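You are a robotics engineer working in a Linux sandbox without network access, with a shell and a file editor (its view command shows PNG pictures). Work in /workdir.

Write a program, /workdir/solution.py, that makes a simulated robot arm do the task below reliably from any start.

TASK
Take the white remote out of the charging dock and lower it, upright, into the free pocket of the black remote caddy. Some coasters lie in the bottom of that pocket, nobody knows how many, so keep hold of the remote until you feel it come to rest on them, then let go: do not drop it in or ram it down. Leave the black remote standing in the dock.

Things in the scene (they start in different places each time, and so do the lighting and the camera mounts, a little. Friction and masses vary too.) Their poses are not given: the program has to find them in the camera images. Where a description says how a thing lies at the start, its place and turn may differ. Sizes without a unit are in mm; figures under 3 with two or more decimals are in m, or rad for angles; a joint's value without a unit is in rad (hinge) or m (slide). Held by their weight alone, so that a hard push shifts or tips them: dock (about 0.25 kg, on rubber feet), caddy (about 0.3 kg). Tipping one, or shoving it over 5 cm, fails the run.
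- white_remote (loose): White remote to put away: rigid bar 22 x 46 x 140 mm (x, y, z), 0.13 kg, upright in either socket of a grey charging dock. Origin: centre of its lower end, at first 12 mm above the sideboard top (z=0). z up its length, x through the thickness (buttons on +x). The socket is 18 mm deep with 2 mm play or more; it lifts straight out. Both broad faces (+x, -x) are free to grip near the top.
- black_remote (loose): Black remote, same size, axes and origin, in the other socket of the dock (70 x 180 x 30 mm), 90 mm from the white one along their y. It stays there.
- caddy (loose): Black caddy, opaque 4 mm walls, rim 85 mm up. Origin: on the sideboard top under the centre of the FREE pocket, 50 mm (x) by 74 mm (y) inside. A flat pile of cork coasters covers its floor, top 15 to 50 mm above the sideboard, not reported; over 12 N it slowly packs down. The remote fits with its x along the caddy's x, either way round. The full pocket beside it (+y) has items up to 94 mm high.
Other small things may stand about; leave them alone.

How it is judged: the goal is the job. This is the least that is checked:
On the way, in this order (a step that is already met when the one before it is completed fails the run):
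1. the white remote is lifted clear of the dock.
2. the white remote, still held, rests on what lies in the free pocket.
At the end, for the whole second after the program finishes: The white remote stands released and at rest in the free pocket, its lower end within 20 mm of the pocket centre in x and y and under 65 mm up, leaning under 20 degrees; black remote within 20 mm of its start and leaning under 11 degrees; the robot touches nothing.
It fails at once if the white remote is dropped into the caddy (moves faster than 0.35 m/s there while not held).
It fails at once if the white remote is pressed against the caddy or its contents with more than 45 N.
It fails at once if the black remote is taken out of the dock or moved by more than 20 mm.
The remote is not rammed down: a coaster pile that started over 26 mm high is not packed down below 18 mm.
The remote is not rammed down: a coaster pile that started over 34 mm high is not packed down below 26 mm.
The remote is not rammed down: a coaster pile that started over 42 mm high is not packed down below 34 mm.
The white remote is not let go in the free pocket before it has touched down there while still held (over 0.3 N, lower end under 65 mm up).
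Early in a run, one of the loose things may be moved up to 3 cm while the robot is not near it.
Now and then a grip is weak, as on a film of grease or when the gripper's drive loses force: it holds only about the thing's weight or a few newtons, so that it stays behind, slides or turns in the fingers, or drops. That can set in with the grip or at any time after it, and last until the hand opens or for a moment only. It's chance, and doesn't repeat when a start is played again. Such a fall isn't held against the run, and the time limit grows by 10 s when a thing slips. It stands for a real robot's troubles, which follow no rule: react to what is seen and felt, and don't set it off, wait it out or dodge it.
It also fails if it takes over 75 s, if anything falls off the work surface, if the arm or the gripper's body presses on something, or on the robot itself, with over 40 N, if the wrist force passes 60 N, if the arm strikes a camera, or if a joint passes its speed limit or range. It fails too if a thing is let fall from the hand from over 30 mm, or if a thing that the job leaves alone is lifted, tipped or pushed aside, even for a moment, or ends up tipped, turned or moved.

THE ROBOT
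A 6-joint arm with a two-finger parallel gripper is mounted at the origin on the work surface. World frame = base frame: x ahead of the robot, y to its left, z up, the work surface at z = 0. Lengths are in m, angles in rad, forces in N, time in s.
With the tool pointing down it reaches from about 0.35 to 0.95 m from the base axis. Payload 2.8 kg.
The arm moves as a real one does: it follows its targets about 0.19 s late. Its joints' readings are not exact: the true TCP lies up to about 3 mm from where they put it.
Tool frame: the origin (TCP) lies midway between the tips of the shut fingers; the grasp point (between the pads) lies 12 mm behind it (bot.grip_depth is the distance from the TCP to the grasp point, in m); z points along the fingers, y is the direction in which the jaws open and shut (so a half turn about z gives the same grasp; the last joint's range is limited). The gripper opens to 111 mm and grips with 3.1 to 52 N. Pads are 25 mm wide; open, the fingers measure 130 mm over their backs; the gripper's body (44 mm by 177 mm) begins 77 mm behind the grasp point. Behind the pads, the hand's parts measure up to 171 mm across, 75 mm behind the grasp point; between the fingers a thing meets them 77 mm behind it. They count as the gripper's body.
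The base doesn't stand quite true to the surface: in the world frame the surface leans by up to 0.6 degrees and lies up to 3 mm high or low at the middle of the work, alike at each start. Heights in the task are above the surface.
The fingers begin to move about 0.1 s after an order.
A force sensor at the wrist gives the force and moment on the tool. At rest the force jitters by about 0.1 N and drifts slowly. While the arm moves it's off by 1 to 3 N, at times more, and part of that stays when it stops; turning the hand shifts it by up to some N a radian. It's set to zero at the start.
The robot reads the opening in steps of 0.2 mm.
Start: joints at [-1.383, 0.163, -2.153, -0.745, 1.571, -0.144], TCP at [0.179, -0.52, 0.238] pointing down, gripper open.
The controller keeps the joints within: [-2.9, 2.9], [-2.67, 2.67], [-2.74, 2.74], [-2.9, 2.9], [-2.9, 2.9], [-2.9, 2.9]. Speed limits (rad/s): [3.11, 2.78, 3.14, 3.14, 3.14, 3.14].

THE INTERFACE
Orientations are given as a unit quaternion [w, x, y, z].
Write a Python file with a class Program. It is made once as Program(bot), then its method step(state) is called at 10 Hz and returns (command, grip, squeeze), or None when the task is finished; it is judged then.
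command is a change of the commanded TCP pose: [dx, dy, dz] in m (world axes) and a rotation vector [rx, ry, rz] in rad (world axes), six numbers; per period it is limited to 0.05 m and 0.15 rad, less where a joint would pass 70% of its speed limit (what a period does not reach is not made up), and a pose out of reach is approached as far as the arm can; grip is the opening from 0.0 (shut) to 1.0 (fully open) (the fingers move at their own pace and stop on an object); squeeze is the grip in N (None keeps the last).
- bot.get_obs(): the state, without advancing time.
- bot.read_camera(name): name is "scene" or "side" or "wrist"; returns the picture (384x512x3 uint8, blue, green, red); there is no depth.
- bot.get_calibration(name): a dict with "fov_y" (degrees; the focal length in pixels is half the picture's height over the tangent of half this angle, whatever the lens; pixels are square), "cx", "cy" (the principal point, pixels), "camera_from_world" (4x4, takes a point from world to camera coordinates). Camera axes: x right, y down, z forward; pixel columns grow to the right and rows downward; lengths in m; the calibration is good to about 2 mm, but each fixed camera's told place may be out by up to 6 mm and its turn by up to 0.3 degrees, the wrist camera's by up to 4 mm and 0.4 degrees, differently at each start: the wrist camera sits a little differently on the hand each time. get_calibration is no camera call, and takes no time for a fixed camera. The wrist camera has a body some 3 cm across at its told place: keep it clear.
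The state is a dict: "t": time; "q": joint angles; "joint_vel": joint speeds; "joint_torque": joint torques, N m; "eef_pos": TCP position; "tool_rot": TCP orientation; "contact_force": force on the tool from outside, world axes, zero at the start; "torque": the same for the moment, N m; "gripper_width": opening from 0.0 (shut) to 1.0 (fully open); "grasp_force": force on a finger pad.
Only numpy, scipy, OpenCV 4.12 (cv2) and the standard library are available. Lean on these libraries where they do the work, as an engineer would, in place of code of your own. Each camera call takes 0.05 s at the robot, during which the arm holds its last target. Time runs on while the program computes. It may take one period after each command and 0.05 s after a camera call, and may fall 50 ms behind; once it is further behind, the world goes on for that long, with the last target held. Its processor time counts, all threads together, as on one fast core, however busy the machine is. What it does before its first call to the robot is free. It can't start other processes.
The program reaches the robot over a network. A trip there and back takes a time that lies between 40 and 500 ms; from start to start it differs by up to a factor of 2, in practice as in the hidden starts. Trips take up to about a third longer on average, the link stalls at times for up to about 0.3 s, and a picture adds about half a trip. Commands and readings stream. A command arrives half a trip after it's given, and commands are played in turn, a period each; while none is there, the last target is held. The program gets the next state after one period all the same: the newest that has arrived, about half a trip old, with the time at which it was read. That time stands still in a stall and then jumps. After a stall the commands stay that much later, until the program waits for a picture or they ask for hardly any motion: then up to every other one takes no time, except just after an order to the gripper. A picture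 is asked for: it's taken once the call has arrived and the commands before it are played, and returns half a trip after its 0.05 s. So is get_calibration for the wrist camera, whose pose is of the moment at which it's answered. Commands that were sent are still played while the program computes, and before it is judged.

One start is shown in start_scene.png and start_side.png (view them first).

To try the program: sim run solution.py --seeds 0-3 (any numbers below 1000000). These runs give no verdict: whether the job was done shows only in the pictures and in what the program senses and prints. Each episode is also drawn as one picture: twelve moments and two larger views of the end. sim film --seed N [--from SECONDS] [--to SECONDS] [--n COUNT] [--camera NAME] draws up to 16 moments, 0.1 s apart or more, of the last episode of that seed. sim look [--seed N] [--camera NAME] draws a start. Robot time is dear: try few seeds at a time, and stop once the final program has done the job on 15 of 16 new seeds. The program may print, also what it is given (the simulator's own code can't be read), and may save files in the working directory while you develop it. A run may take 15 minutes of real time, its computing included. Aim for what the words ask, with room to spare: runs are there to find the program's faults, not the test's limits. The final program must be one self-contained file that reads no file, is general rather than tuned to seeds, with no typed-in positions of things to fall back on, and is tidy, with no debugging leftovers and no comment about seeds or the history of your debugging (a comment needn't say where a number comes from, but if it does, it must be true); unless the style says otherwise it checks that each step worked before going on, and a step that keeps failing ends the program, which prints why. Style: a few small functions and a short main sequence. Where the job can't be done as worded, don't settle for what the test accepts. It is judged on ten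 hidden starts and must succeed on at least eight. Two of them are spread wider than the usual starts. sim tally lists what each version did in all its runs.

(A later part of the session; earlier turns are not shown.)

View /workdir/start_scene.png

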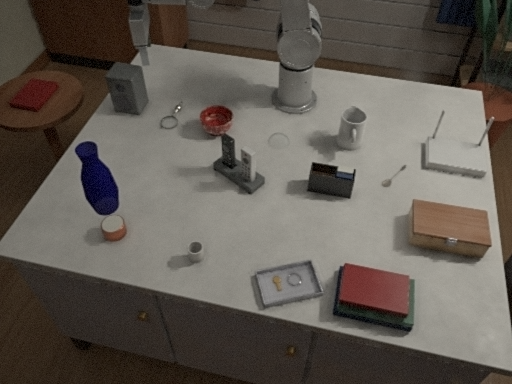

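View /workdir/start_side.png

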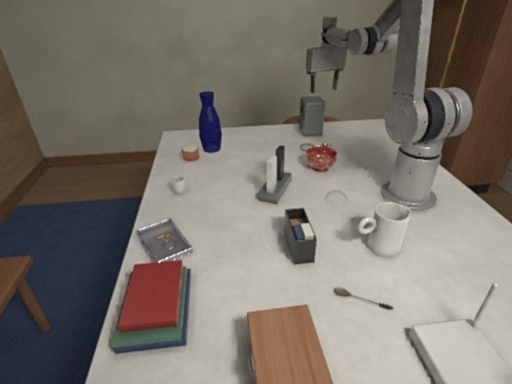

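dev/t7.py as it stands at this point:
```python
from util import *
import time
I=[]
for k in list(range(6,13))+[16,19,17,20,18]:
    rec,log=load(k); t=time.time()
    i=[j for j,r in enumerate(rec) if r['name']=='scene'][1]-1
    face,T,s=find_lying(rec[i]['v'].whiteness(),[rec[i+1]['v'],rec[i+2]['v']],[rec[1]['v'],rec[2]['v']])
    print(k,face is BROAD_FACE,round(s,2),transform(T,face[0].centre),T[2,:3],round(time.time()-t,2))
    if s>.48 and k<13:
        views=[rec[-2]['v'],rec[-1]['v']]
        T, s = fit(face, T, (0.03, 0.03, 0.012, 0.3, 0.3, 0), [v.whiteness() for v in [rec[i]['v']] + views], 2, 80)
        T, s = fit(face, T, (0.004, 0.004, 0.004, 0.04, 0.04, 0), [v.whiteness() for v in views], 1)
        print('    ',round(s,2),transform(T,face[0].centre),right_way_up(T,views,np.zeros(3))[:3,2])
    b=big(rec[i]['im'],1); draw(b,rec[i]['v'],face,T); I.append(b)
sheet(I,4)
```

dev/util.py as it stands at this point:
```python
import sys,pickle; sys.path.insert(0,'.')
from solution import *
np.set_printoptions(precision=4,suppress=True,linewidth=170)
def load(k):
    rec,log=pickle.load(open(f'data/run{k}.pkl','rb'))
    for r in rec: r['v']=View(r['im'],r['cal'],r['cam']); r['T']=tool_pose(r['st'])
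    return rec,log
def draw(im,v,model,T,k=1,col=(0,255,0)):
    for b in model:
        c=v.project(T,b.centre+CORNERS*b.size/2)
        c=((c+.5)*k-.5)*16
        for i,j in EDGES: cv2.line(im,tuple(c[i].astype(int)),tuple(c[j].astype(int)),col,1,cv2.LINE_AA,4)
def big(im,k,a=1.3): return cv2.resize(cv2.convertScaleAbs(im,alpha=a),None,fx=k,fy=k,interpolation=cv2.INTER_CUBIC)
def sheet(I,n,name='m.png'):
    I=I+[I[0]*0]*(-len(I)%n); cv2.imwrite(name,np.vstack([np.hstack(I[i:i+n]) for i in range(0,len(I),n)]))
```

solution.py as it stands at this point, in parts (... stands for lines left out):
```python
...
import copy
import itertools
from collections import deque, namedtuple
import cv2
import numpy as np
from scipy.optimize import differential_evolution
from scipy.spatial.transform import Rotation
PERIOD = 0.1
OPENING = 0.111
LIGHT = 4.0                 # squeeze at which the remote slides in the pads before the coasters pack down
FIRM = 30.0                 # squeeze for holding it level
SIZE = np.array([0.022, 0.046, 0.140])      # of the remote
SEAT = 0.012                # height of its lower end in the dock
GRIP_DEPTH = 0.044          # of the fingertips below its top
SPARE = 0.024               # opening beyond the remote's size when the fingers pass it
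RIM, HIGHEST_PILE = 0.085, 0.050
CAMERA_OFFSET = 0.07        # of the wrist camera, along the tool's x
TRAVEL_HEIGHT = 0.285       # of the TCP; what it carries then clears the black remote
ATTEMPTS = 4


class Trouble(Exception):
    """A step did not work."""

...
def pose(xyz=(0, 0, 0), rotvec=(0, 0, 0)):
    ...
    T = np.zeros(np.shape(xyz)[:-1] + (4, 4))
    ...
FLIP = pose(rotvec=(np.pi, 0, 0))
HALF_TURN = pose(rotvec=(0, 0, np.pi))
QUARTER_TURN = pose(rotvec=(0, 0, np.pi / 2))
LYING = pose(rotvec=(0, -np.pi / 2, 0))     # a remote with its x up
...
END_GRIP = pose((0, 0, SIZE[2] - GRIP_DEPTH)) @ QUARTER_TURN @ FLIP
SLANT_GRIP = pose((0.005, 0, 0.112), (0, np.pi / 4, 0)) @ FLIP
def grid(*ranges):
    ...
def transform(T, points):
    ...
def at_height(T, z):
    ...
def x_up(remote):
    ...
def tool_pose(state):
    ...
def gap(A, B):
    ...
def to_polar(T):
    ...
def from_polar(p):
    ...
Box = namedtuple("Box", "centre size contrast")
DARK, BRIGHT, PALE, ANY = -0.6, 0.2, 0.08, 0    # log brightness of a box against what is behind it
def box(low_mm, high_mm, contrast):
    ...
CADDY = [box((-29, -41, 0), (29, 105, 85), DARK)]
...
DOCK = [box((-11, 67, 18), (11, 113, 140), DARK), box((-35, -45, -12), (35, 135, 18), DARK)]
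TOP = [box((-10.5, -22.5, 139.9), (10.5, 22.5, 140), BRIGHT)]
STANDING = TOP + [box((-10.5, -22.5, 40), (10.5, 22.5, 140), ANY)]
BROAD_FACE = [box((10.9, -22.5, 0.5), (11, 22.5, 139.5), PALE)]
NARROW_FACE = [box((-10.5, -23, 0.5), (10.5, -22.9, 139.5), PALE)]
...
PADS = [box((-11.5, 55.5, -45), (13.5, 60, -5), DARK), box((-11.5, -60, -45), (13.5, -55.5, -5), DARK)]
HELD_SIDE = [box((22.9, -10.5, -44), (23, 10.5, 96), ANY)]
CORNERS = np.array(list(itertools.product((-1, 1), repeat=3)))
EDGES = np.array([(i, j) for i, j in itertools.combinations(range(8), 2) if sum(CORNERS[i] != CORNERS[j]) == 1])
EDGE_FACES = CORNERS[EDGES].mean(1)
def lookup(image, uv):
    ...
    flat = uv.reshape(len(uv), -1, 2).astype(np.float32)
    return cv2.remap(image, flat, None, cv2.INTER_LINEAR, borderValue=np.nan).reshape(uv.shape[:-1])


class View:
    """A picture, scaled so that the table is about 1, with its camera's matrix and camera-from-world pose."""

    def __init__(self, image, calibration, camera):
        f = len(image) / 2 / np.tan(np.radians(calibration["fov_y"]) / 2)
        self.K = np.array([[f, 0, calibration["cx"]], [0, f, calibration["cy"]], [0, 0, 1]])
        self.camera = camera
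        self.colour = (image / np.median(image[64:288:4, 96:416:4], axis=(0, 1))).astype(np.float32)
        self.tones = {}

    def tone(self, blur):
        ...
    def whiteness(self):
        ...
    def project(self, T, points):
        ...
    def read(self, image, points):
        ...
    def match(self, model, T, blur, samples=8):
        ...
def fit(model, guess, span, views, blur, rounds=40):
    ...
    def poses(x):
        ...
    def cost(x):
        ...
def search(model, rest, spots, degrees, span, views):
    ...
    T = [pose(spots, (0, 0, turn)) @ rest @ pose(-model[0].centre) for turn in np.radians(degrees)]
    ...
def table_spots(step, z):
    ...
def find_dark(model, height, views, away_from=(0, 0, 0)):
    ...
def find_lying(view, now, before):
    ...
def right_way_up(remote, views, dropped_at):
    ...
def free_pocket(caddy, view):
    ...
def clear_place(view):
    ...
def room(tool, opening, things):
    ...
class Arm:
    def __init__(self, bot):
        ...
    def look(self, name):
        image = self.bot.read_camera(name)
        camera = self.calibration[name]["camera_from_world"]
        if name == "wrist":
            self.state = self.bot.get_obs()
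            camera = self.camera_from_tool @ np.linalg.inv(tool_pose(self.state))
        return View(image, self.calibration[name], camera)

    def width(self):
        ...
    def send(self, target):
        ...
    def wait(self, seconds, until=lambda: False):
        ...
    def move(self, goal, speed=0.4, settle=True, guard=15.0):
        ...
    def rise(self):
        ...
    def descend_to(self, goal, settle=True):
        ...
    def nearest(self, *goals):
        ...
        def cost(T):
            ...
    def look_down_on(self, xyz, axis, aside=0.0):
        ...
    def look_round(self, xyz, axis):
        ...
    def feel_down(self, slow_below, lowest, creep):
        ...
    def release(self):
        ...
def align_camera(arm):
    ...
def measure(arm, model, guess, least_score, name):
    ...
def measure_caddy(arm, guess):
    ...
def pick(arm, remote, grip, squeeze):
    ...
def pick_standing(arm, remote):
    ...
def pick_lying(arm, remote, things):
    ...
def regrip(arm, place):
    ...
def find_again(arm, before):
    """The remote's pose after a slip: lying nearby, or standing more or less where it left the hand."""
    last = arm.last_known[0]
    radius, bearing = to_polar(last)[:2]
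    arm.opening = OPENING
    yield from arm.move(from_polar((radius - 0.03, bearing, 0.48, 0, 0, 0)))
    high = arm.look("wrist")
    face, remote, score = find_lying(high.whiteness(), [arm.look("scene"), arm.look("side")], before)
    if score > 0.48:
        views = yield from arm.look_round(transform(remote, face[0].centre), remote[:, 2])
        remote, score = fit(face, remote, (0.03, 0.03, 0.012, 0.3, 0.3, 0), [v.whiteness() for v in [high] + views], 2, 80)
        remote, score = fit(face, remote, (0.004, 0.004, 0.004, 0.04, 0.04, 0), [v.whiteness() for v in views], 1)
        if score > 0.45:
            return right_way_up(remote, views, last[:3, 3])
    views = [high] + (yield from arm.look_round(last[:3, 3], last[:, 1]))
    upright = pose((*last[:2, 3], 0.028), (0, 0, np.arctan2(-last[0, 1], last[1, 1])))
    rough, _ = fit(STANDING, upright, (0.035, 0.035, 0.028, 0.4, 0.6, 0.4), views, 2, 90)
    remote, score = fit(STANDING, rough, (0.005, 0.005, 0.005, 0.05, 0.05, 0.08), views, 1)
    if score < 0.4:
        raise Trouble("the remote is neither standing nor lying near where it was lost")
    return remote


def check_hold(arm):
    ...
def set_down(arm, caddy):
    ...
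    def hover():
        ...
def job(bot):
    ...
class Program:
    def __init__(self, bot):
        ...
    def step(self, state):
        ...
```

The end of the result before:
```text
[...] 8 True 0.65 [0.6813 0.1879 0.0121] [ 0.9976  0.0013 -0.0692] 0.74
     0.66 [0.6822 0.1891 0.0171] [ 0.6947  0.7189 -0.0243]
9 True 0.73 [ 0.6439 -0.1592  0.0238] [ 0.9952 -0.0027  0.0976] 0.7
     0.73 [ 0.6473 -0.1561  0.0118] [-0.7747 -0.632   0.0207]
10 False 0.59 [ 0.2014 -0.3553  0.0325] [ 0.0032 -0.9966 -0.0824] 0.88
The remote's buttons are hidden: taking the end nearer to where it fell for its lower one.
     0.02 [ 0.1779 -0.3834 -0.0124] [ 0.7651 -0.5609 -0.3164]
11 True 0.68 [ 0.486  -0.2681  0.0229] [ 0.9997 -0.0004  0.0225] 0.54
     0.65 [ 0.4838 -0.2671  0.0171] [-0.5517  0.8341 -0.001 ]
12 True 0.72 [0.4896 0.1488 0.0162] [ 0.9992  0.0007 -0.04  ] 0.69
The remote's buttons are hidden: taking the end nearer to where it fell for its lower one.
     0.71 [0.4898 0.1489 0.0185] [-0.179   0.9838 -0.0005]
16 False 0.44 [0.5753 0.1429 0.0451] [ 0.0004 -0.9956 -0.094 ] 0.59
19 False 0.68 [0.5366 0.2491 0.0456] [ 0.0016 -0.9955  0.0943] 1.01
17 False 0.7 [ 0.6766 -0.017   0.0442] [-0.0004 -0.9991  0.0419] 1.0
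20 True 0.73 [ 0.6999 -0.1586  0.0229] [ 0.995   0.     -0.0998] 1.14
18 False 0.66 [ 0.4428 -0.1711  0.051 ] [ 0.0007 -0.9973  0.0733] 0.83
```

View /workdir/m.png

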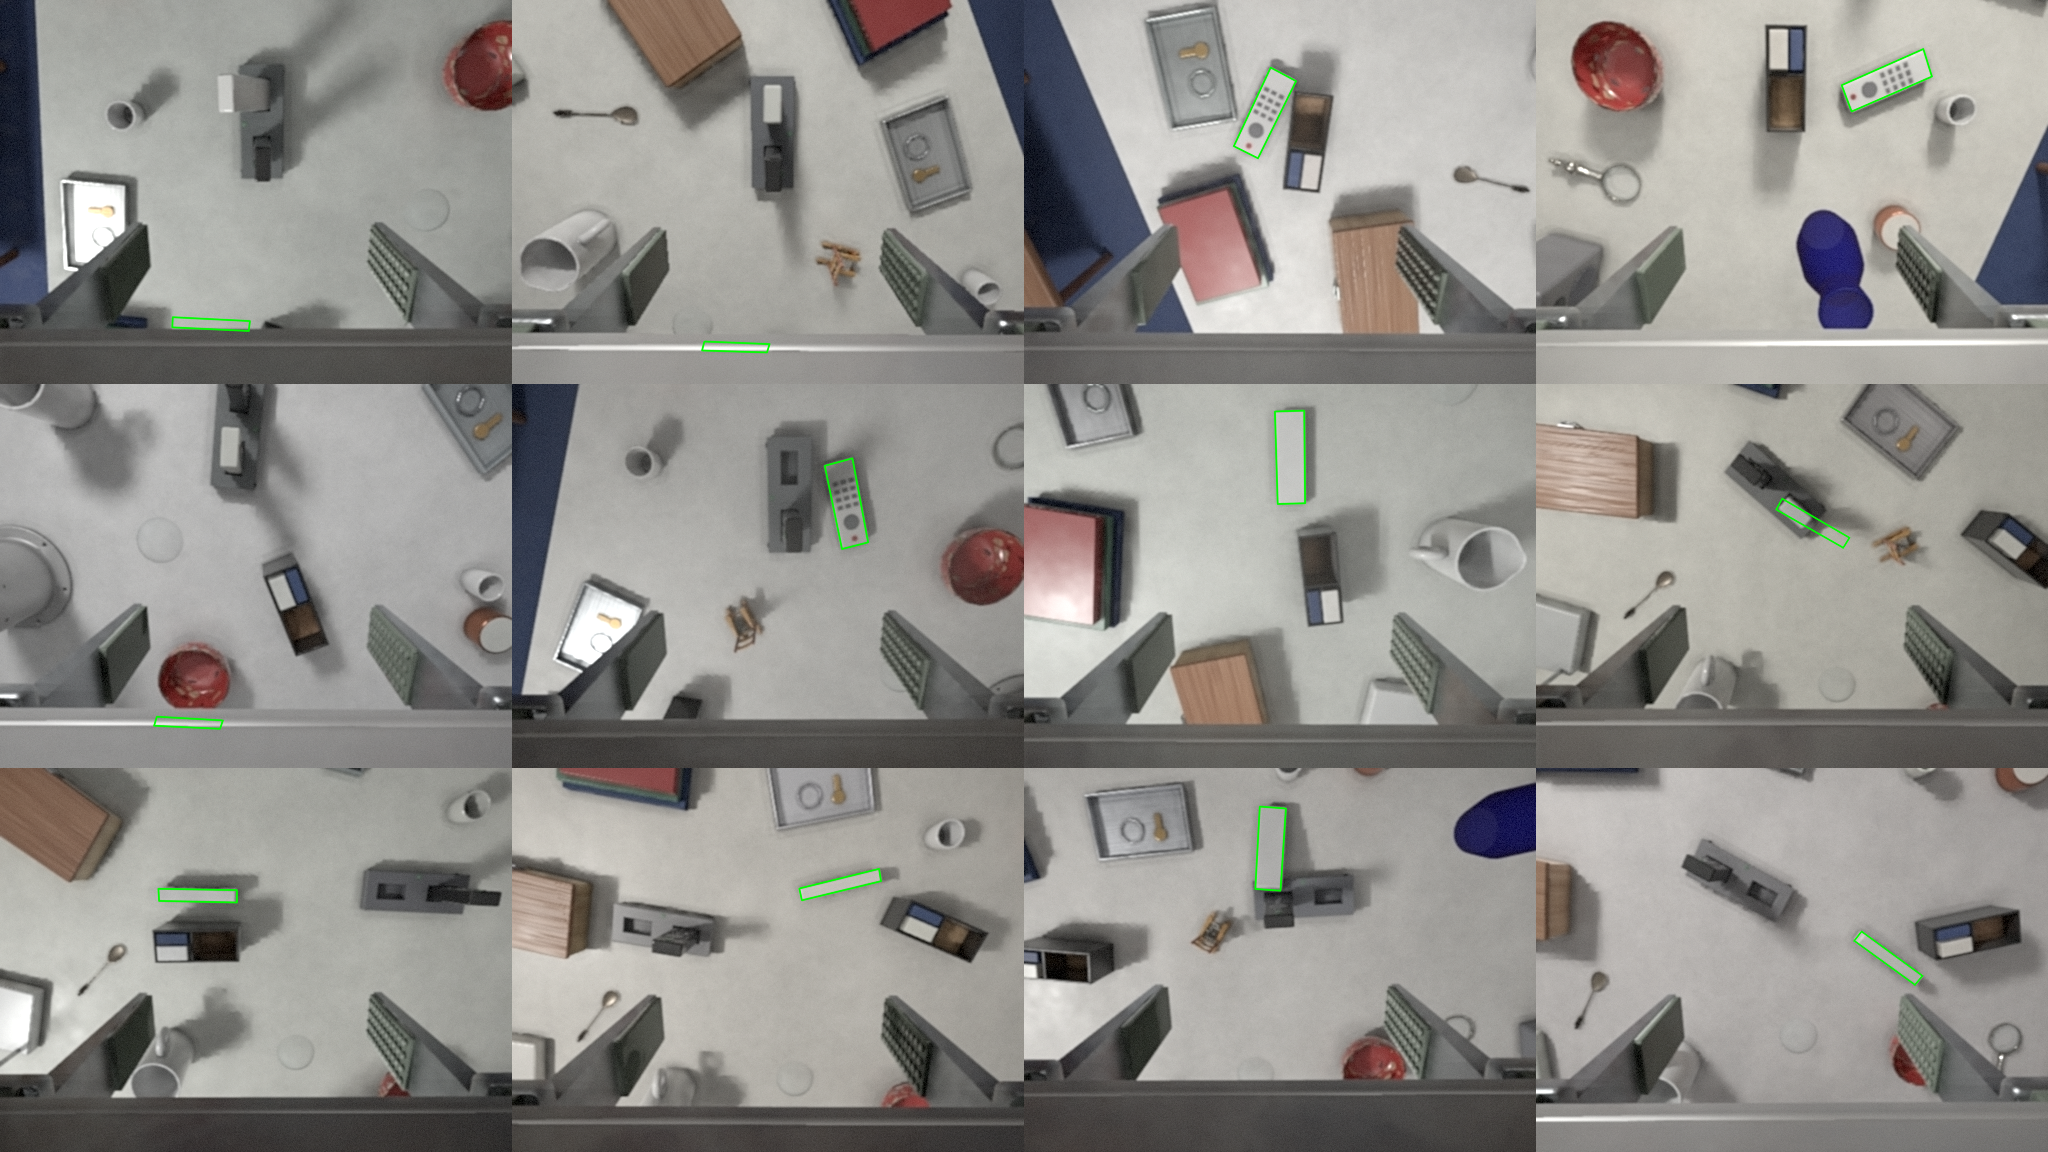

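```bash
cd /workdir; python3 - <<'E'
s=open('solution.py').read()
def rep(a,b):
    global s
    assert s.count(a)==1,a
    s=s.replace(a,b)
rep("def __init__(self, image, calibration, camera):","def __init__(self, image, calibration, camera, rows=None):")
rep("self.colour = (image / np","self.colour = (image[:rows] / np")
rep('''        image = self.bot.read_camera(name)
        camera = self.calibration[name]["camera_from_world"]
        if name == "wrist":
            self.state = self.bot.get_obs()
            camera = self.camera_from_tool @ np.linalg.inv(tool_pose(self.state))
        return View(image, self.calibration[name], camera)
''','''        image, calibration = self.bot.read_camera(name), self.calibration[name]
        if name != "wrist":
            return View(image, calibration, calibration["camera_from_world"])
        self.state = self.bot.get_obs()
        return View(image, calibration, self.camera_from_tool @ np.linalg.inv(tool_pose(self.state)), WRIST_ROWS)
''')
rep("TRAVEL_HEIGHT = ","WRIST_ROWS = 320            # the gripper's body fills the wrist picture below this row\nTRAVEL_HEIGHT = ")
rep("score > 0.48","score > 0.52")
open('solution.py','w').write(s)
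E
sed -i "s/r\['v'\]=View(r\['im'\],r\['cal'\],r\['cam'\])/r['v']=View(r['im'],r['cal'],r['cam'],320 if r['name']=='wrist' else None)/" dev/util.py; python3 dev/t7.py | grep -E '^(6|7|10|16) '
(cat solution.py dev/rec.py dev/inj.py; echo "TRIGGER=lambda n,arm: n==24+int(arm.held[2,3]*1e6)%10") > dev/drop.py; sim run dev/drop.py --seeds 22-25
```

```text
6 False 0.46 [ 0.6281 -0.1301  0.0319] [-0.0013 -0.9951 -0.0987] 0.39
7 True 0.45 [0.807  0.1899 0.0135] [ 0.9951 -0.0011 -0.0987] 0.52
10 False 0.43 [ 0.4368 -0.1212  0.0347] [ 0.0027 -0.9966 -0.0829] 0.8
16 False 0.44 [0.5753 0.1429 0.0451] [ 0.0004 -0.9956 -0.094 ] 0.6
seed 22: stopped at 50.75 s: the force at the wrist passed 60 N (50.75 s, 1.95 s of it while the program computed)
  peaks (forces smoothed over 0.04 s; joint_speed as a share of its limit): {'wrist_N': 63.27, 'joint_speed': 0.53}
  printed:
      fit PADS [ 0.1772 -0.5187  0.2379] [-0.0015  0.0015  0.     -0.     -0.      0.    ] 0.24
      fit TOP [ 0.6281 -0.0799  0.012 ] [ 0.0002  0.0077  0.      0.      0.     -0.0282] 0.73
      fit TOP [ 0.6282 -0.08    0.0146] [-0.0001  0.      0.0026  0.      0.     -0.0117] 0.7
    INJECT drop at 12.875 [0.6054 0.0382 0.2849]
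    Attempt 1 failed at 13.8 s: the remote slipped out of the fingers.
      fit BROAD_FACE [0.4913 0.3986 0.002 ] [-0.0016 -0.     -0.0016 -0.0015  0.0207  0.    ] 0.69
      fit BROAD_FACE [0.4908 0.3997 0.0028] [ 0.0008  0.0002 -0.0012 -0.0018  0.0187 -0.    ] 0.71
    The remote's buttons are hidden: taking the end nearer to where it fell for its lower one.
      fit CADDY [0.4647 0.1981 0.    ] [ 0.0159 -0.0241  0.      0.      0.      0.0675] 0.5
      fit CADDY [ 0.4651  0.1972 -0.0118] [ 0.0001 -0.001  -0.0118  0.      0.     -0.015 ] 0.5
seed 23: stopped at 82.43 s: the arm or the gripper's body pressed on something with over 40 N (arm upper on table_c0) (82.43 s, 4.12 s of it while the program computed)
  peaks (forces smoothed over 0.04 s; joint_speed as a share of its limit): {'wrist_N': 28.01, 'joint_speed': 0.52}
  printed:
      fit PADS [ 0.1743 -0.5175  0.2378] [-0.0035  0.0039  0.     -0.      0.     -0.    ] 0.16
      fit TOP [0.5402 0.3359 0.012 ] [0.0027 0.0034 0.     0.     0.     0.0055] 0.68
      fit TOP [0.5403 0.3362 0.0154] [-0.0001 -0.0004  0.0034  0.      0.      0.0007] 0.65
    INJECT drop at 13.0 [0.6236 0.1385 0.2884]
    Attempt 1 failed at 14.0 s: the remote slipped out of the fingers.
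      fit BROAD_FACE [0.6852 0.0454 0.0046] [ 0.0007 -0.0009 -0.0004 -0.0042  0.0453  0.    ] 0.7
      fit BROAD_FACE [0.6853 0.0454 0.0063] [ 0.0016 -0.     -0.      0.0037  0.009   0.    ] 0.72
    The remote's buttons are hidden: taking the end nearer to where it fell for its lower one.
      fit CADDY [ 0.6343 -0.1613  0.    ] [-0.0168  0.0342  0.      0.      0.      0.0084] 0.41
      fit CADDY [ 0.6349 -0.1632 -0.0141] [-0.001   0.0017 -0.0141  0.      0.     -0.0186] 0.43
      fit CADDY [ 0.6342 -0.1621  0.    ] [ 0.0009 -0.0009  0.      0.      0.      0.0113] 0.44
      fit CADDY [ 0.6341 -0.1634 -0.0064] [-0.0001  0.0013 -0.0064  0.      0.     -0.0137] 0.47
    Attempt 2 failed at 65.0 s: the arm did not reach its goal.
      fit NARROW_FACE [0.5753 0.3343 0.0375] [-0.0182 -0.0226 -0.0119  0.2298  0.0823 -0.    ] 0.38
      fit NARROW_FACE [0.5752 0.3393 0.0401] [-0.     -0.004  -0.004   0.0231 -0.0128  0.    ] 0.32
      fit STANDING [ 0.6062 -0.2265  0.0343] [-0.014  -0.0034  0.0063 -0.0428 -0.0107  0.0077] 0.57
      fit STANDING [ 0.6069 -0.2244  0.0349] [ 0.0002  0.0022  0.0007  0.0181 -0.0007 -0.0038] 0.52
seed 24: ran (77.4 s, 2.04 s of it while the program computed)
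  peaks (forces smoothed over 0.04 s; joint_speed as a share of its limit): {'wrist_N': 17.15, 'joint_speed': 0.44}
  printed:
      fit PADS [ 0.1816 -0.5222  0.2378] [ 0.0034 -0.0015 -0.     -0.      0.     -0.    ] 0.24
      fit TOP [ 0.5978 -0.2373  0.012 ] [-0.0044 -0.0021  0.      0.      0.     -0.0406] 0.73
      fit TOP [ 0.5976 -0.2377  0.0135] [-0.0002 -0.0004  0.0015  0.      0.      0.0157] 0.69
    INJECT drop at 12.3833 [ 0.6115 -0.1984  0.2843]
    Attempt 1 failed at 13.4 s: the remote slipped out of the fingers.
      fit BROAD_FACE [ 0.6244  0.1774 -0.0021] [-0.0059  0.0014 -0.0001  0.0032  0.0467  0.    ] 0.72
      fit BROAD_FACE [0.6249 0.1764 0.0016] [ 0.0037 -0.0005  0.0011 -0.0064 -0.0236 -0.    ] 0.71
    The remote's buttons are hidden: taking the end nearer to where it fell for its lower one.
      fit CADDY [0.614  0.2912 0.    ] [0.0023 0.0362 0.     0.     0.     0.026 ] 0.45
      fit CADDY [ 0.614   0.29   -0.0113] [-0.0003  0.0011 -0.0113  0.      0.     -0.0237] 0.44
      fit TOP [0.5982 0.228  0.0273] [ 0.0047  0.0002  0.      0.      0.     -0.0155] 0.84
      fit TOP [0.598  0.2271 0.0351] [ 0.0001 -0.0008  0.0079  0.      0.      0.013 ] 0.79
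    The remote stands in the pocket, on about 27 mm of coasters.
    saved run 22
seed 25: ran (76.06 s, 1.69 s of it while the program computed)
  peaks (forces smoothed over 0.04 s; joint_speed as a share of its limit): {'wrist_N': 11.13, 'joint_speed': 0.45}
  printed:
      fit PADS [ 0.18   -0.5176  0.2378] [-0.0015 -0.0015  0.      0.     -0.     -0.    ] 0.26
      fit TOP [0.5536 0.0583 0.012 ] [ 0.0001 -0.0025  0.      0.      0.     -0.0382] 0.72
      fit TOP [0.5534 0.0581 0.0137] [-0.0001 -0.0002  0.0017  0.      0.      0.0071] 0.69
    INJECT drop at 12.925 [ 0.5463 -0.0199  0.2881]
    Attempt 1 failed at 13.9 s: the remote slipped out of the fingers.
      fit BROAD_FACE [ 0.4726 -0.1594  0.0042] [ 0.0006  0.0021  0.0017  0.0025 -0.0487 -0.    ] 0.7
      fit BROAD_FACE [ 0.4724 -0.1595  0.0067] [ 0.0025  0.0001  0.0002 -0.0089 -0.0066  0.    ] 0.71
    The remote's buttons are hidden: taking the end nearer to where it fell for its lower one.
      fit CADDY [ 0.4971 -0.3378  0.    ] [ 0.0114 -0.0222  0.      0.      0.     -0.0044] 0.45
      fit CADDY [ 0.4985 -0.341  -0.0094] [ 0.0006 -0.0034 -0.0094  0.      0.     -0.0045] 0.48
      fit TOP [ 0.504  -0.3394  0.0406] [0.0057 0.0003 0.     0.     0.     0.0104] 0.76
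      fit TOP [ 0.5046 -0.3393  0.0542] [ 0.0006 -0.      0.0136  0.      0.     -0.0045] 0.78
    The remote stands in the pocket, on about 41 mm of coasters.
    saved run 21
seed 22 drawn, picture: /workdir/pics/film_29_22.png
seed 23 drawn, picture: /workdir/pics/film_29_23.png
seed 24 drawn, picture: /workdir/pics/film_29_24.png
seed 25 drawn, picture: /workdir/pics/film_29_25.png
4 run
```

```bash
cd /workdir; sim film --seed 22 --from 41 --to 50.7 --n 12 --camera side; sim film --seed 23 --from 38 --to 82 --n 16 --camera side; sim film --seed 24 --from 14 --to 76 --n 16 --camera side
```

View /workdir/pics/film_29_22.png

View /workdir/pics/film_29_23.png

View /workdir/pics/film_29_24.png

```text
picture: /workdir/pics/part_1_22.png
picture: /workdir/pics/part_2_23.png
picture: /workdir/pics/part_3_24.png
```

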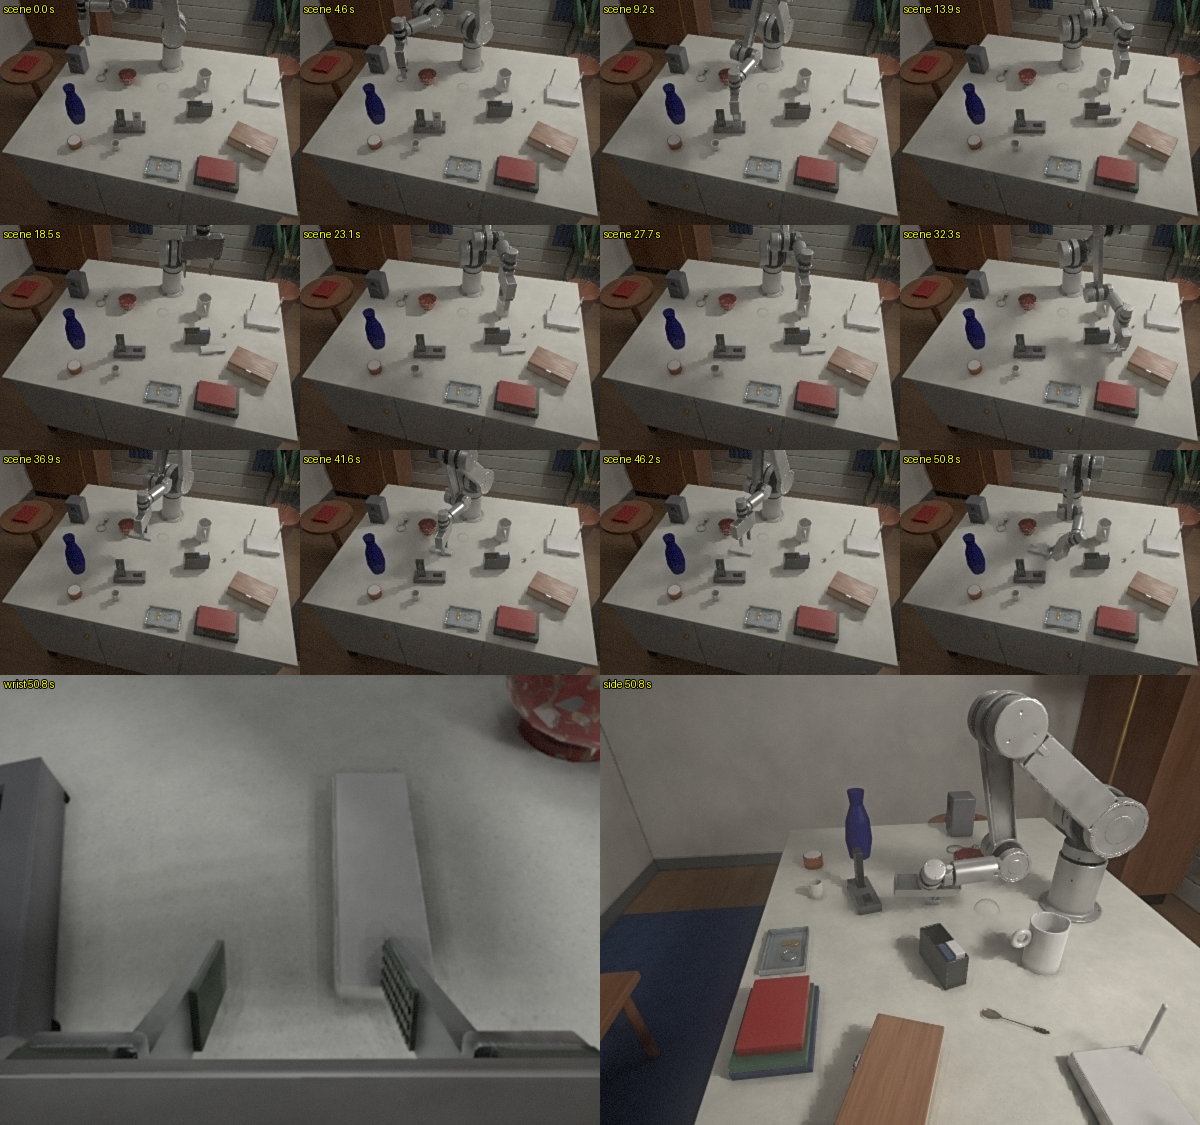

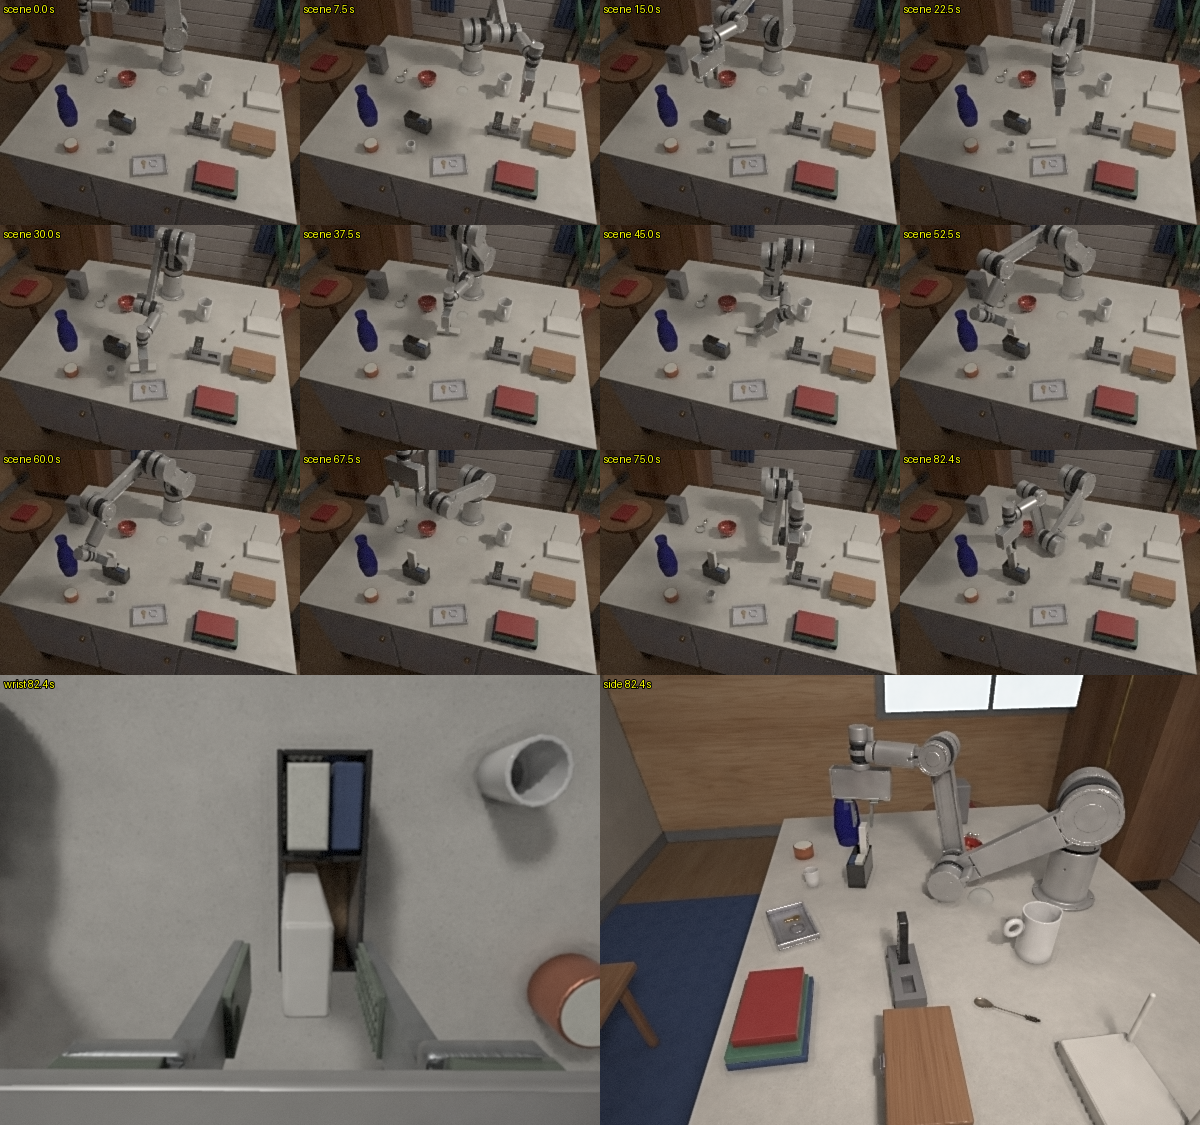

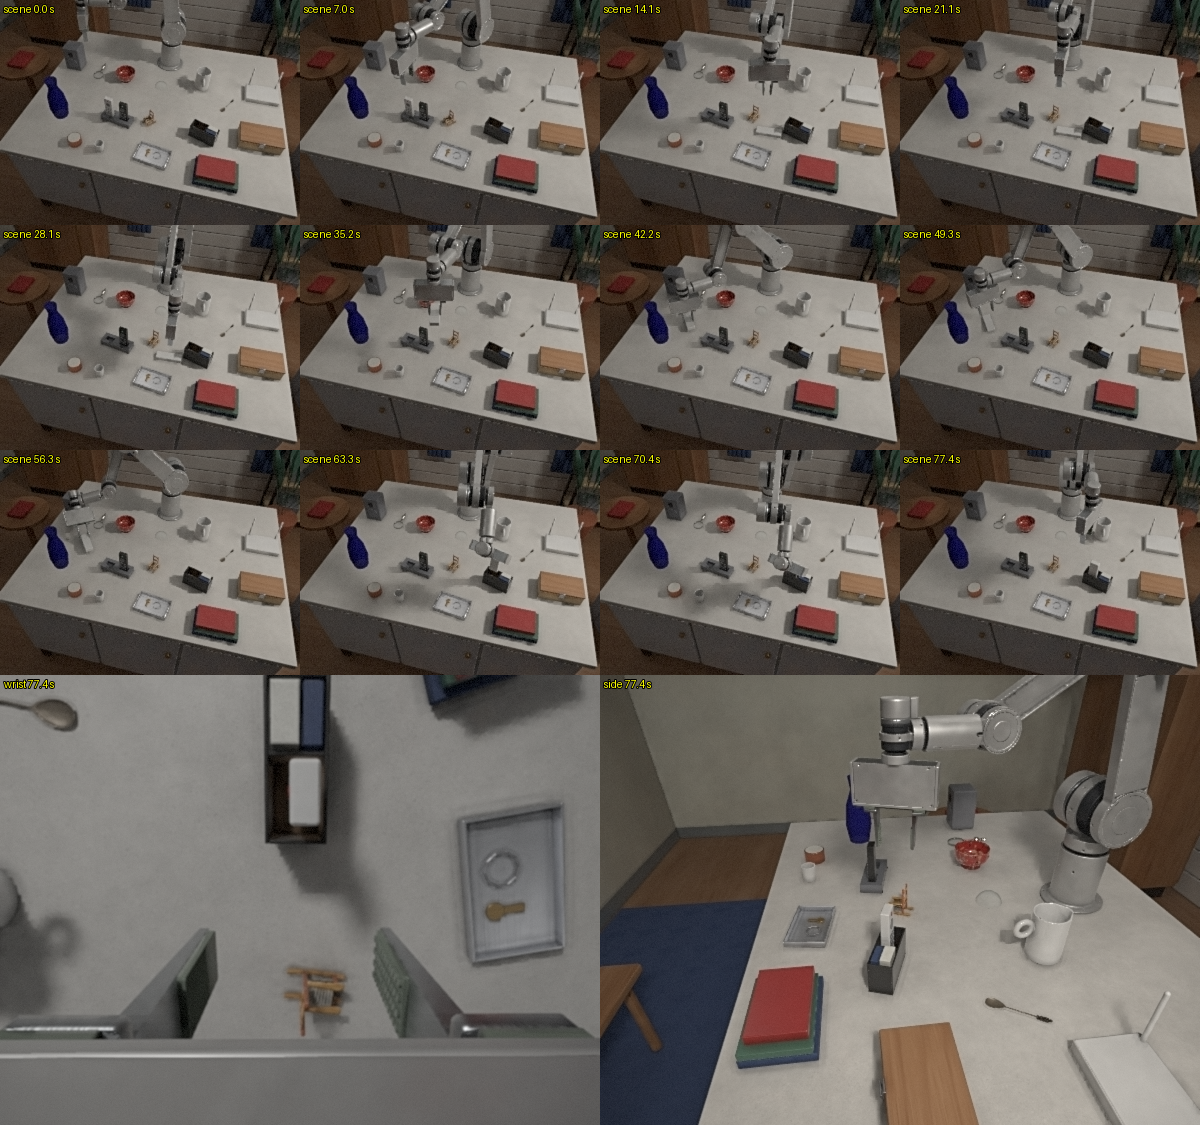

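```bash
cd /workdir; cat > dev/kin.py <<'E'
from util import *
A=[];B=[];Y=[];S=[]
for k in (13,16,21,22):
    rec,log=pickle.load(open(f'data/run{k}.pkl','rb'))
    for st,r in log:
        q=st['q']; T=pose(rotvec=(0,0,-q[0]))@tool_pose(st); z=T[:3,2]; p=T[:3,3]
        a=[q[1],q[1]-q[2],q[1]-q[2]+q[3]]
        A+=[[1,0,0,*np.sin(a),z[0]],[0,1,0,0,0,0,z[1]],[0,0,1,*np.cos(a),z[2]]]; B+=list(p); S.append(q)
x,res,*_=np.linalg.lstsq(np.array(A),np.array(B),rcond=None); print(x,np.sqrt(res/len(B)))
S=np.array(S); print(S.min(0),S.max(0))
for k in (22,21):
  rec,log=pickle.load(open(f'data/run{k}.pkl','rb'))
  for st,r in log[300::12]: print(round(st['t'],1),st['q'].round(2),to_polar(tool_pose(st)).round(2),st['contact_force'].round(1),round(st['gripper_width']*111,1))
  print()
E
python3 dev/kin.py
```

```text
[0.     0.0791 0.2974 0.4161 0.3506 0.2192 0.2319] [0.]
[-1.3835 -0.5555 -2.5658 -1.9173  0.7842 -1.9856] [ 0.3855  1.0531 -0.7506  0.7522  2.3361  2.0793]
37.4 [-0.76  0.27 -1.83 -0.54  1.57  1.46] [ 0.64 -0.64  0.29 -1.58 -0.    0.01] [-0.2 -1.  -0.7] 45.8
38.6 [-0.83  0.38 -1.91 -0.73  1.57  1.69] [ 0.64 -0.7   0.22 -1.82 -0.    0.  ] [-2.2  0.1  0.1] 45.8
39.8 [-0.83  0.76 -2.   -1.2   1.57  1.69] [ 0.64 -0.7   0.04 -1.82 -0.    0.  ] [-0.2  0.3 -0.9] 45.8
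41.0 [-0.83  0.78 -2.   -1.21  1.57  1.69] [ 0.64 -0.7   0.03 -1.82 -0.   -0.  ] [-0.2  1.  -1.1] 45.8
42.2 [-0.83  0.8  -2.   -1.23  1.57  1.69] [ 0.64 -0.7   0.02 -1.82 -0.   -0.  ] [-0.3  0.9 -0.9] 45.8
43.4 [-0.83  0.81 -2.   -1.24  1.57  1.69] [ 0.64 -0.7   0.02 -1.82 -0.   -0.  ] [-0.  -0.  -1.4] 45.8
44.6 [-0.83  0.82 -2.   -1.25  1.57  1.69] [ 0.64 -0.7   0.02 -1.82 -0.   -0.  ] [-0.1  0.6 -1. ] 45.8
45.8 [-0.83  0.84 -1.99 -1.26  1.57  1.69] [ 0.64 -0.7   0.01 -1.82 -0.    0.  ] [0.1 0.7 0.8] 45.8
47.0 [-0.83  0.84 -1.99 -1.27  1.57  1.69] [ 0.64 -0.7   0.01 -1.82 -0.    0.01] [-3.   3.3 16.3] 45.8
48.2 [-0.83  0.77 -2.   -1.2   1.57  1.69] [ 0.64 -0.7   0.04 -1.82 -0.    0.  ] [ 0.2  0.7 -1.3] 69.9
49.2 [-0.82  0.66 -2.01 -1.1   1.52  1.49] [ 0.64 -0.72  0.08 -1.59 -0.06 -0.  ] [-0.3 -1.2 -0.5] 70.1
50.6 [-0.87  0.73 -2.22 -1.73  1.5   0.18] [ 0.63 -0.77  0.12 -0.29 -0.36 -0.  ] [-1.9  1.8  1.6] 70.1
51.8 [-1.2   0.58 -2.22 -1.32  2.25 -1.42] [ 0.62 -0.83  0.15  1.08 -0.68  0.01] [-1.   0.9  0. ] 70.1
52.9 [-1.24  0.58 -2.   -0.74  2.32 -1.97] [ 0.63 -0.85  0.13  1.49 -0.78 -0.02] [-0.2 -1.3  1.2] 70.1
54.2 [-1.17  0.88 -2.02 -1.12  2.33 -1.87] [ 0.63 -0.78  0.01  1.4  -0.79 -0.01] [ 0.4 -0.4 -0.9] 70.1
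55.4 [-1.16  0.9  -2.02 -1.15  2.34 -1.86] [ 0.63 -0.77  0.01  1.39 -0.79 -0.  ] [ 0.3 -0.6  0.6] 45.8
56.6 [-1.23  0.75 -2.01 -0.93  2.32 -1.96] [ 0.63 -0.84  0.06  1.47 -0.79 -0.01] [-0.1 -0.4 -1.3] 45.8
57.8 [-1.25  0.33 -1.88 -0.36  2.31 -1.99] [ 0.63 -0.86  0.26  1.49 -0.78 -0.01] [ 0.7 -0.5 -1.3] 45.8
59.0 [-0.82  0.24 -2.06 -0.86  1.93 -1.18] [ 0.63 -0.56  0.28  0.94 -0.38  0.01] [-0.5  1.3 -2.3] 45.8
60.1 [-0.05  0.46 -1.33  0.2   1.6   0.06] [ 0.64  0.09  0.29 -0.2   0.43  0.  ] [ 0.1 -1.1 -2.2] 45.8
61.4 [ 0.13  0.68 -1.08  0.55  1.88  0.33] [ 0.64  0.36  0.25 -0.69  0.78 -0.  ] [-0.2 -0.  -1.1] 45.8
62.5 [ 0.13  0.68 -1.08  0.53  1.88  0.33] [ 0.64  0.36  0.24 -0.69  0.78 -0.  ] [-0.6 -0.2 -0.7] 46.0
63.8 [ 0.13  0.71 -1.15  0.44  1.88  0.33] [ 0.64  0.36  0.2  -0.69  0.78 -0.  ] [ 0.1  0.3 -0.8] 46.0
65.0 [ 0.13  0.73 -1.2   0.37  1.88  0.33] [ 0.64  0.36  0.17 -0.69  0.78 -0.  ] [ 0.2 -0.1 -1.1] 46.0
66.1 [ 0.13  0.74 -1.21  0.35  1.88  0.33] [ 0.64  0.36  0.17 -0.69  0.78 -0.  ] [-0.5 -0.4 -0.7] 46.0
67.4 [ 0.13  0.75 -1.22  0.33  1.88  0.33] [ 0.64  0.36  0.16 -0.69  0.78  0.  ] [-0.5 -0.2 -1.1] 46.0
68.6 [ 0.13  0.76 -1.23  0.31  1.88  0.33] [ 0.64  0.36  0.15 -0.69  0.78  0.  ] [-0.5  0.2 -1.1] 46.0
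69.8 [ 0.13  0.77 -1.24  0.29  1.88  0.33] [ 0.64  0.36  0.14 -0.69  0.78  0.  ] [-0.3  0.3  8. ] 46.0
71.0 [ 0.13  0.77 -1.25  0.28  1.88  0.33] [ 0.64  0.36  0.13 -0.69  0.78 -0.  ] [-0.4  0.   0. ] 58.4
72.2 [ 0.11  0.82 -1.04  0.45  1.87  0.32] [ 0.67  0.34  0.17 -0.65  0.78 -0.  ] [-0.7  0.2  0.3] 70.1
73.4 [ 0.11  0.77 -0.79  0.71  1.8   0.26] [ 0.67  0.31  0.29 -0.54  0.73 -0.  ] [1.6 1.8 0.3] 70.1
74.6 [ 0.2   0.25 -1.79 -0.36  1.47 -0.75] [0.61 0.29 0.29 0.67 0.15 0.  ] [-0.3 -0.7 -0.9] 70.1

36.8 [-0.57  0.01 -2.15 -0.58  1.57  0.75] [ 0.52 -0.42  0.29 -0.9   0.   -0.01] [-0.1  1.3  0.1] 45.8
38.0 [-0.54  0.19 -1.95 -0.57  1.57 -0.67] [ 0.6  -0.41  0.29  0.54 -0.   -0.01] [ 1.6  0.6 -0.8] 45.8
39.2 [-0.51  0.32 -1.77 -0.52  1.57 -1.78] [ 0.66 -0.39  0.29  1.66  0.   -0.  ] [-0.4 -0.  -1.6] 45.8
40.4 [-0.5   0.54 -1.87 -0.84  1.57 -1.94] [ 0.67 -0.38  0.16  1.82 -0.   -0.  ] [-0.6  1.3 -1.4] 45.8
41.6 [-0.5   0.81 -1.91 -1.15  1.57 -1.94] [ 0.67 -0.38  0.03  1.82 -0.   -0.  ] [-0.4 -0.2 -0.9] 45.8
42.8 [-0.5   0.83 -1.91 -1.17  1.57 -1.94] [ 0.67 -0.38  0.02  1.82 -0.    0.  ] [-0.7 -0.  -1.1] 45.8
44.0 [-0.5   0.85 -1.9  -1.18  1.57 -1.94] [ 0.67 -0.38  0.02  1.82 -0.   -0.  ] [ 0.1 -0.2 -0.5] 45.8
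45.2 [-0.5   0.86 -1.9  -1.19  1.57 -1.94] [ 0.67 -0.38  0.01  1.82 -0.   -0.  ] [-0.3  0.  -0.6] 45.8
46.4 [-0.5   0.87 -1.9  -1.2   1.57 -1.94] [ 0.67 -0.38  0.01  1.82 -0.   -0.  ] [-0.6  0.7  2.5] 45.8
47.6 [-0.5   0.87 -1.9  -1.21  1.57 -1.94] [ 0.67 -0.38  0.01  1.82 -0.   -0.  ] [-1.1  0.3 -0.3] 46.6
48.8 [-0.5   0.78 -1.91 -1.12  1.57 -1.94] [ 0.67 -0.38  0.05  1.82 -0.   -0.  ] [0.8 0.1 0.3] 69.9
50.0 [-0.51  0.69 -1.93 -1.04  1.67 -1.56] [ 0.66 -0.36  0.08  1.4  -0.1   0.01] [-0.3  0.1  0. ] 70.1
51.2 [-0.45  0.78 -2.17 -1.81  1.63 -0.12] [ 0.66 -0.31  0.13 -0.01 -0.43  0.  ] [-0.4  0.9  0.7] 70.1
52.4 [-0.14  0.69 -2.05 -1.33  0.85  1.32] [ 0.65 -0.26  0.16 -1.26 -0.73 -0.01] [0.4 0.6 0.1] 70.1
53.4 [-0.11  0.84 -1.95 -1.19  0.79  1.6 ] [ 0.65 -0.24  0.08 -1.45 -0.79 -0.01] [-0.2  1.  -1.3] 70.1
54.8 [-0.19  1.05 -1.9  -1.44  0.78  1.49] [ 0.66 -0.32  0.01 -1.39 -0.79  0.  ] [-0.4 -0.1  0.8] 70.1
56.0 [-0.19  1.05 -1.9  -1.45  0.79  1.48] [ 0.66 -0.32  0.01 -1.38 -0.79  0.  ] [0.  0.6 0.5] 45.8
57.2 [-0.11  0.87 -1.94 -1.22  0.79  1.61] [ 0.65 -0.24  0.07 -1.47 -0.78  0.01] [ 0.3 -0.4 -0.8] 45.8
58.4 [-0.1   0.41 -1.88 -0.69  0.78  1.61] [ 0.65 -0.23  0.28 -1.47 -0.79  0.  ] [-0.2  0.1 -1. ] 45.8
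59.6 [-0.41  0.28 -2.03 -0.94  1.41  0.62] [ 0.64 -0.34  0.28 -0.7  -0.26 -0.01] [-1.6 -0.1 -0.7] 45.8
60.8 [-0.56  0.48 -1.32  0.3   1.24 -0.5 ] [ 0.61 -0.56  0.29  0.58  0.62 -0.01] [ 0.1  0.9 -1. ] 45.8
62.0 [-0.54  0.55 -1.36  0.28  1.06 -0.59] [ 0.61 -0.59  0.24  0.82  0.78 -0.  ] [ 0.1 -0.1 -0.9] 45.8
63.2 [-0.54  0.56 -1.38  0.25  1.06 -0.59] [ 0.61 -0.59  0.23  0.82  0.78 -0.  ] [-0.2  0.1 -0.2] 46.0
64.4 [-0.54  0.59 -1.44  0.17  1.06 -0.59] [ 0.61 -0.59  0.2   0.82  0.78 -0.  ] [-0.  -0.1 -0.5] 46.0
65.6 [-0.54  0.62 -1.46  0.11  1.06 -0.59] [ 0.61 -0.59  0.17  0.82  0.78 -0.  ] [-0.2  0.  -0.6] 46.0
66.8 [-0.54  0.63 -1.47  0.09  1.06 -0.59] [ 0.61 -0.59  0.16  0.82  0.78 -0.  ] [-0.4 -0.1 -0.6] 46.0
68.0 [-0.54  0.64 -1.48  0.07  1.06 -0.59] [ 0.61 -0.59  0.15  0.82  0.78 -0.  ] [-0.5 -0.1 -1.1] 46.0
69.2 [-0.54  0.65 -1.49  0.05  1.06 -0.6 ] [ 0.61 -0.59  0.15  0.82  0.78 -0.  ] [0.4 2.  8.1] 46.0
70.4 [-0.53  0.65 -1.48  0.07  1.06 -0.59] [ 0.61 -0.59  0.15  0.82  0.78  0.  ] [ 0.4  0.2 -1.1] 70.1
71.6 [-0.49  0.64 -1.13  0.45  1.09 -0.55] [ 0.64 -0.54  0.27  0.76  0.79  0.  ] [0.3 1.1 0.3] 70.1
72.8 [-0.65  0.34 -1.55  0.05  1.55 -0.03] [ 0.6  -0.52  0.29 -0.09  0.37 -0.01] [-0.3  0.4 -0.1] 70.1
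74.0 [-0.66  0.09 -2.06 -0.59  1.57  0.69] [ 0.56 -0.52  0.29 -0.83  0.    0.  ] [0.2 0.2 0.9] 70.1
```

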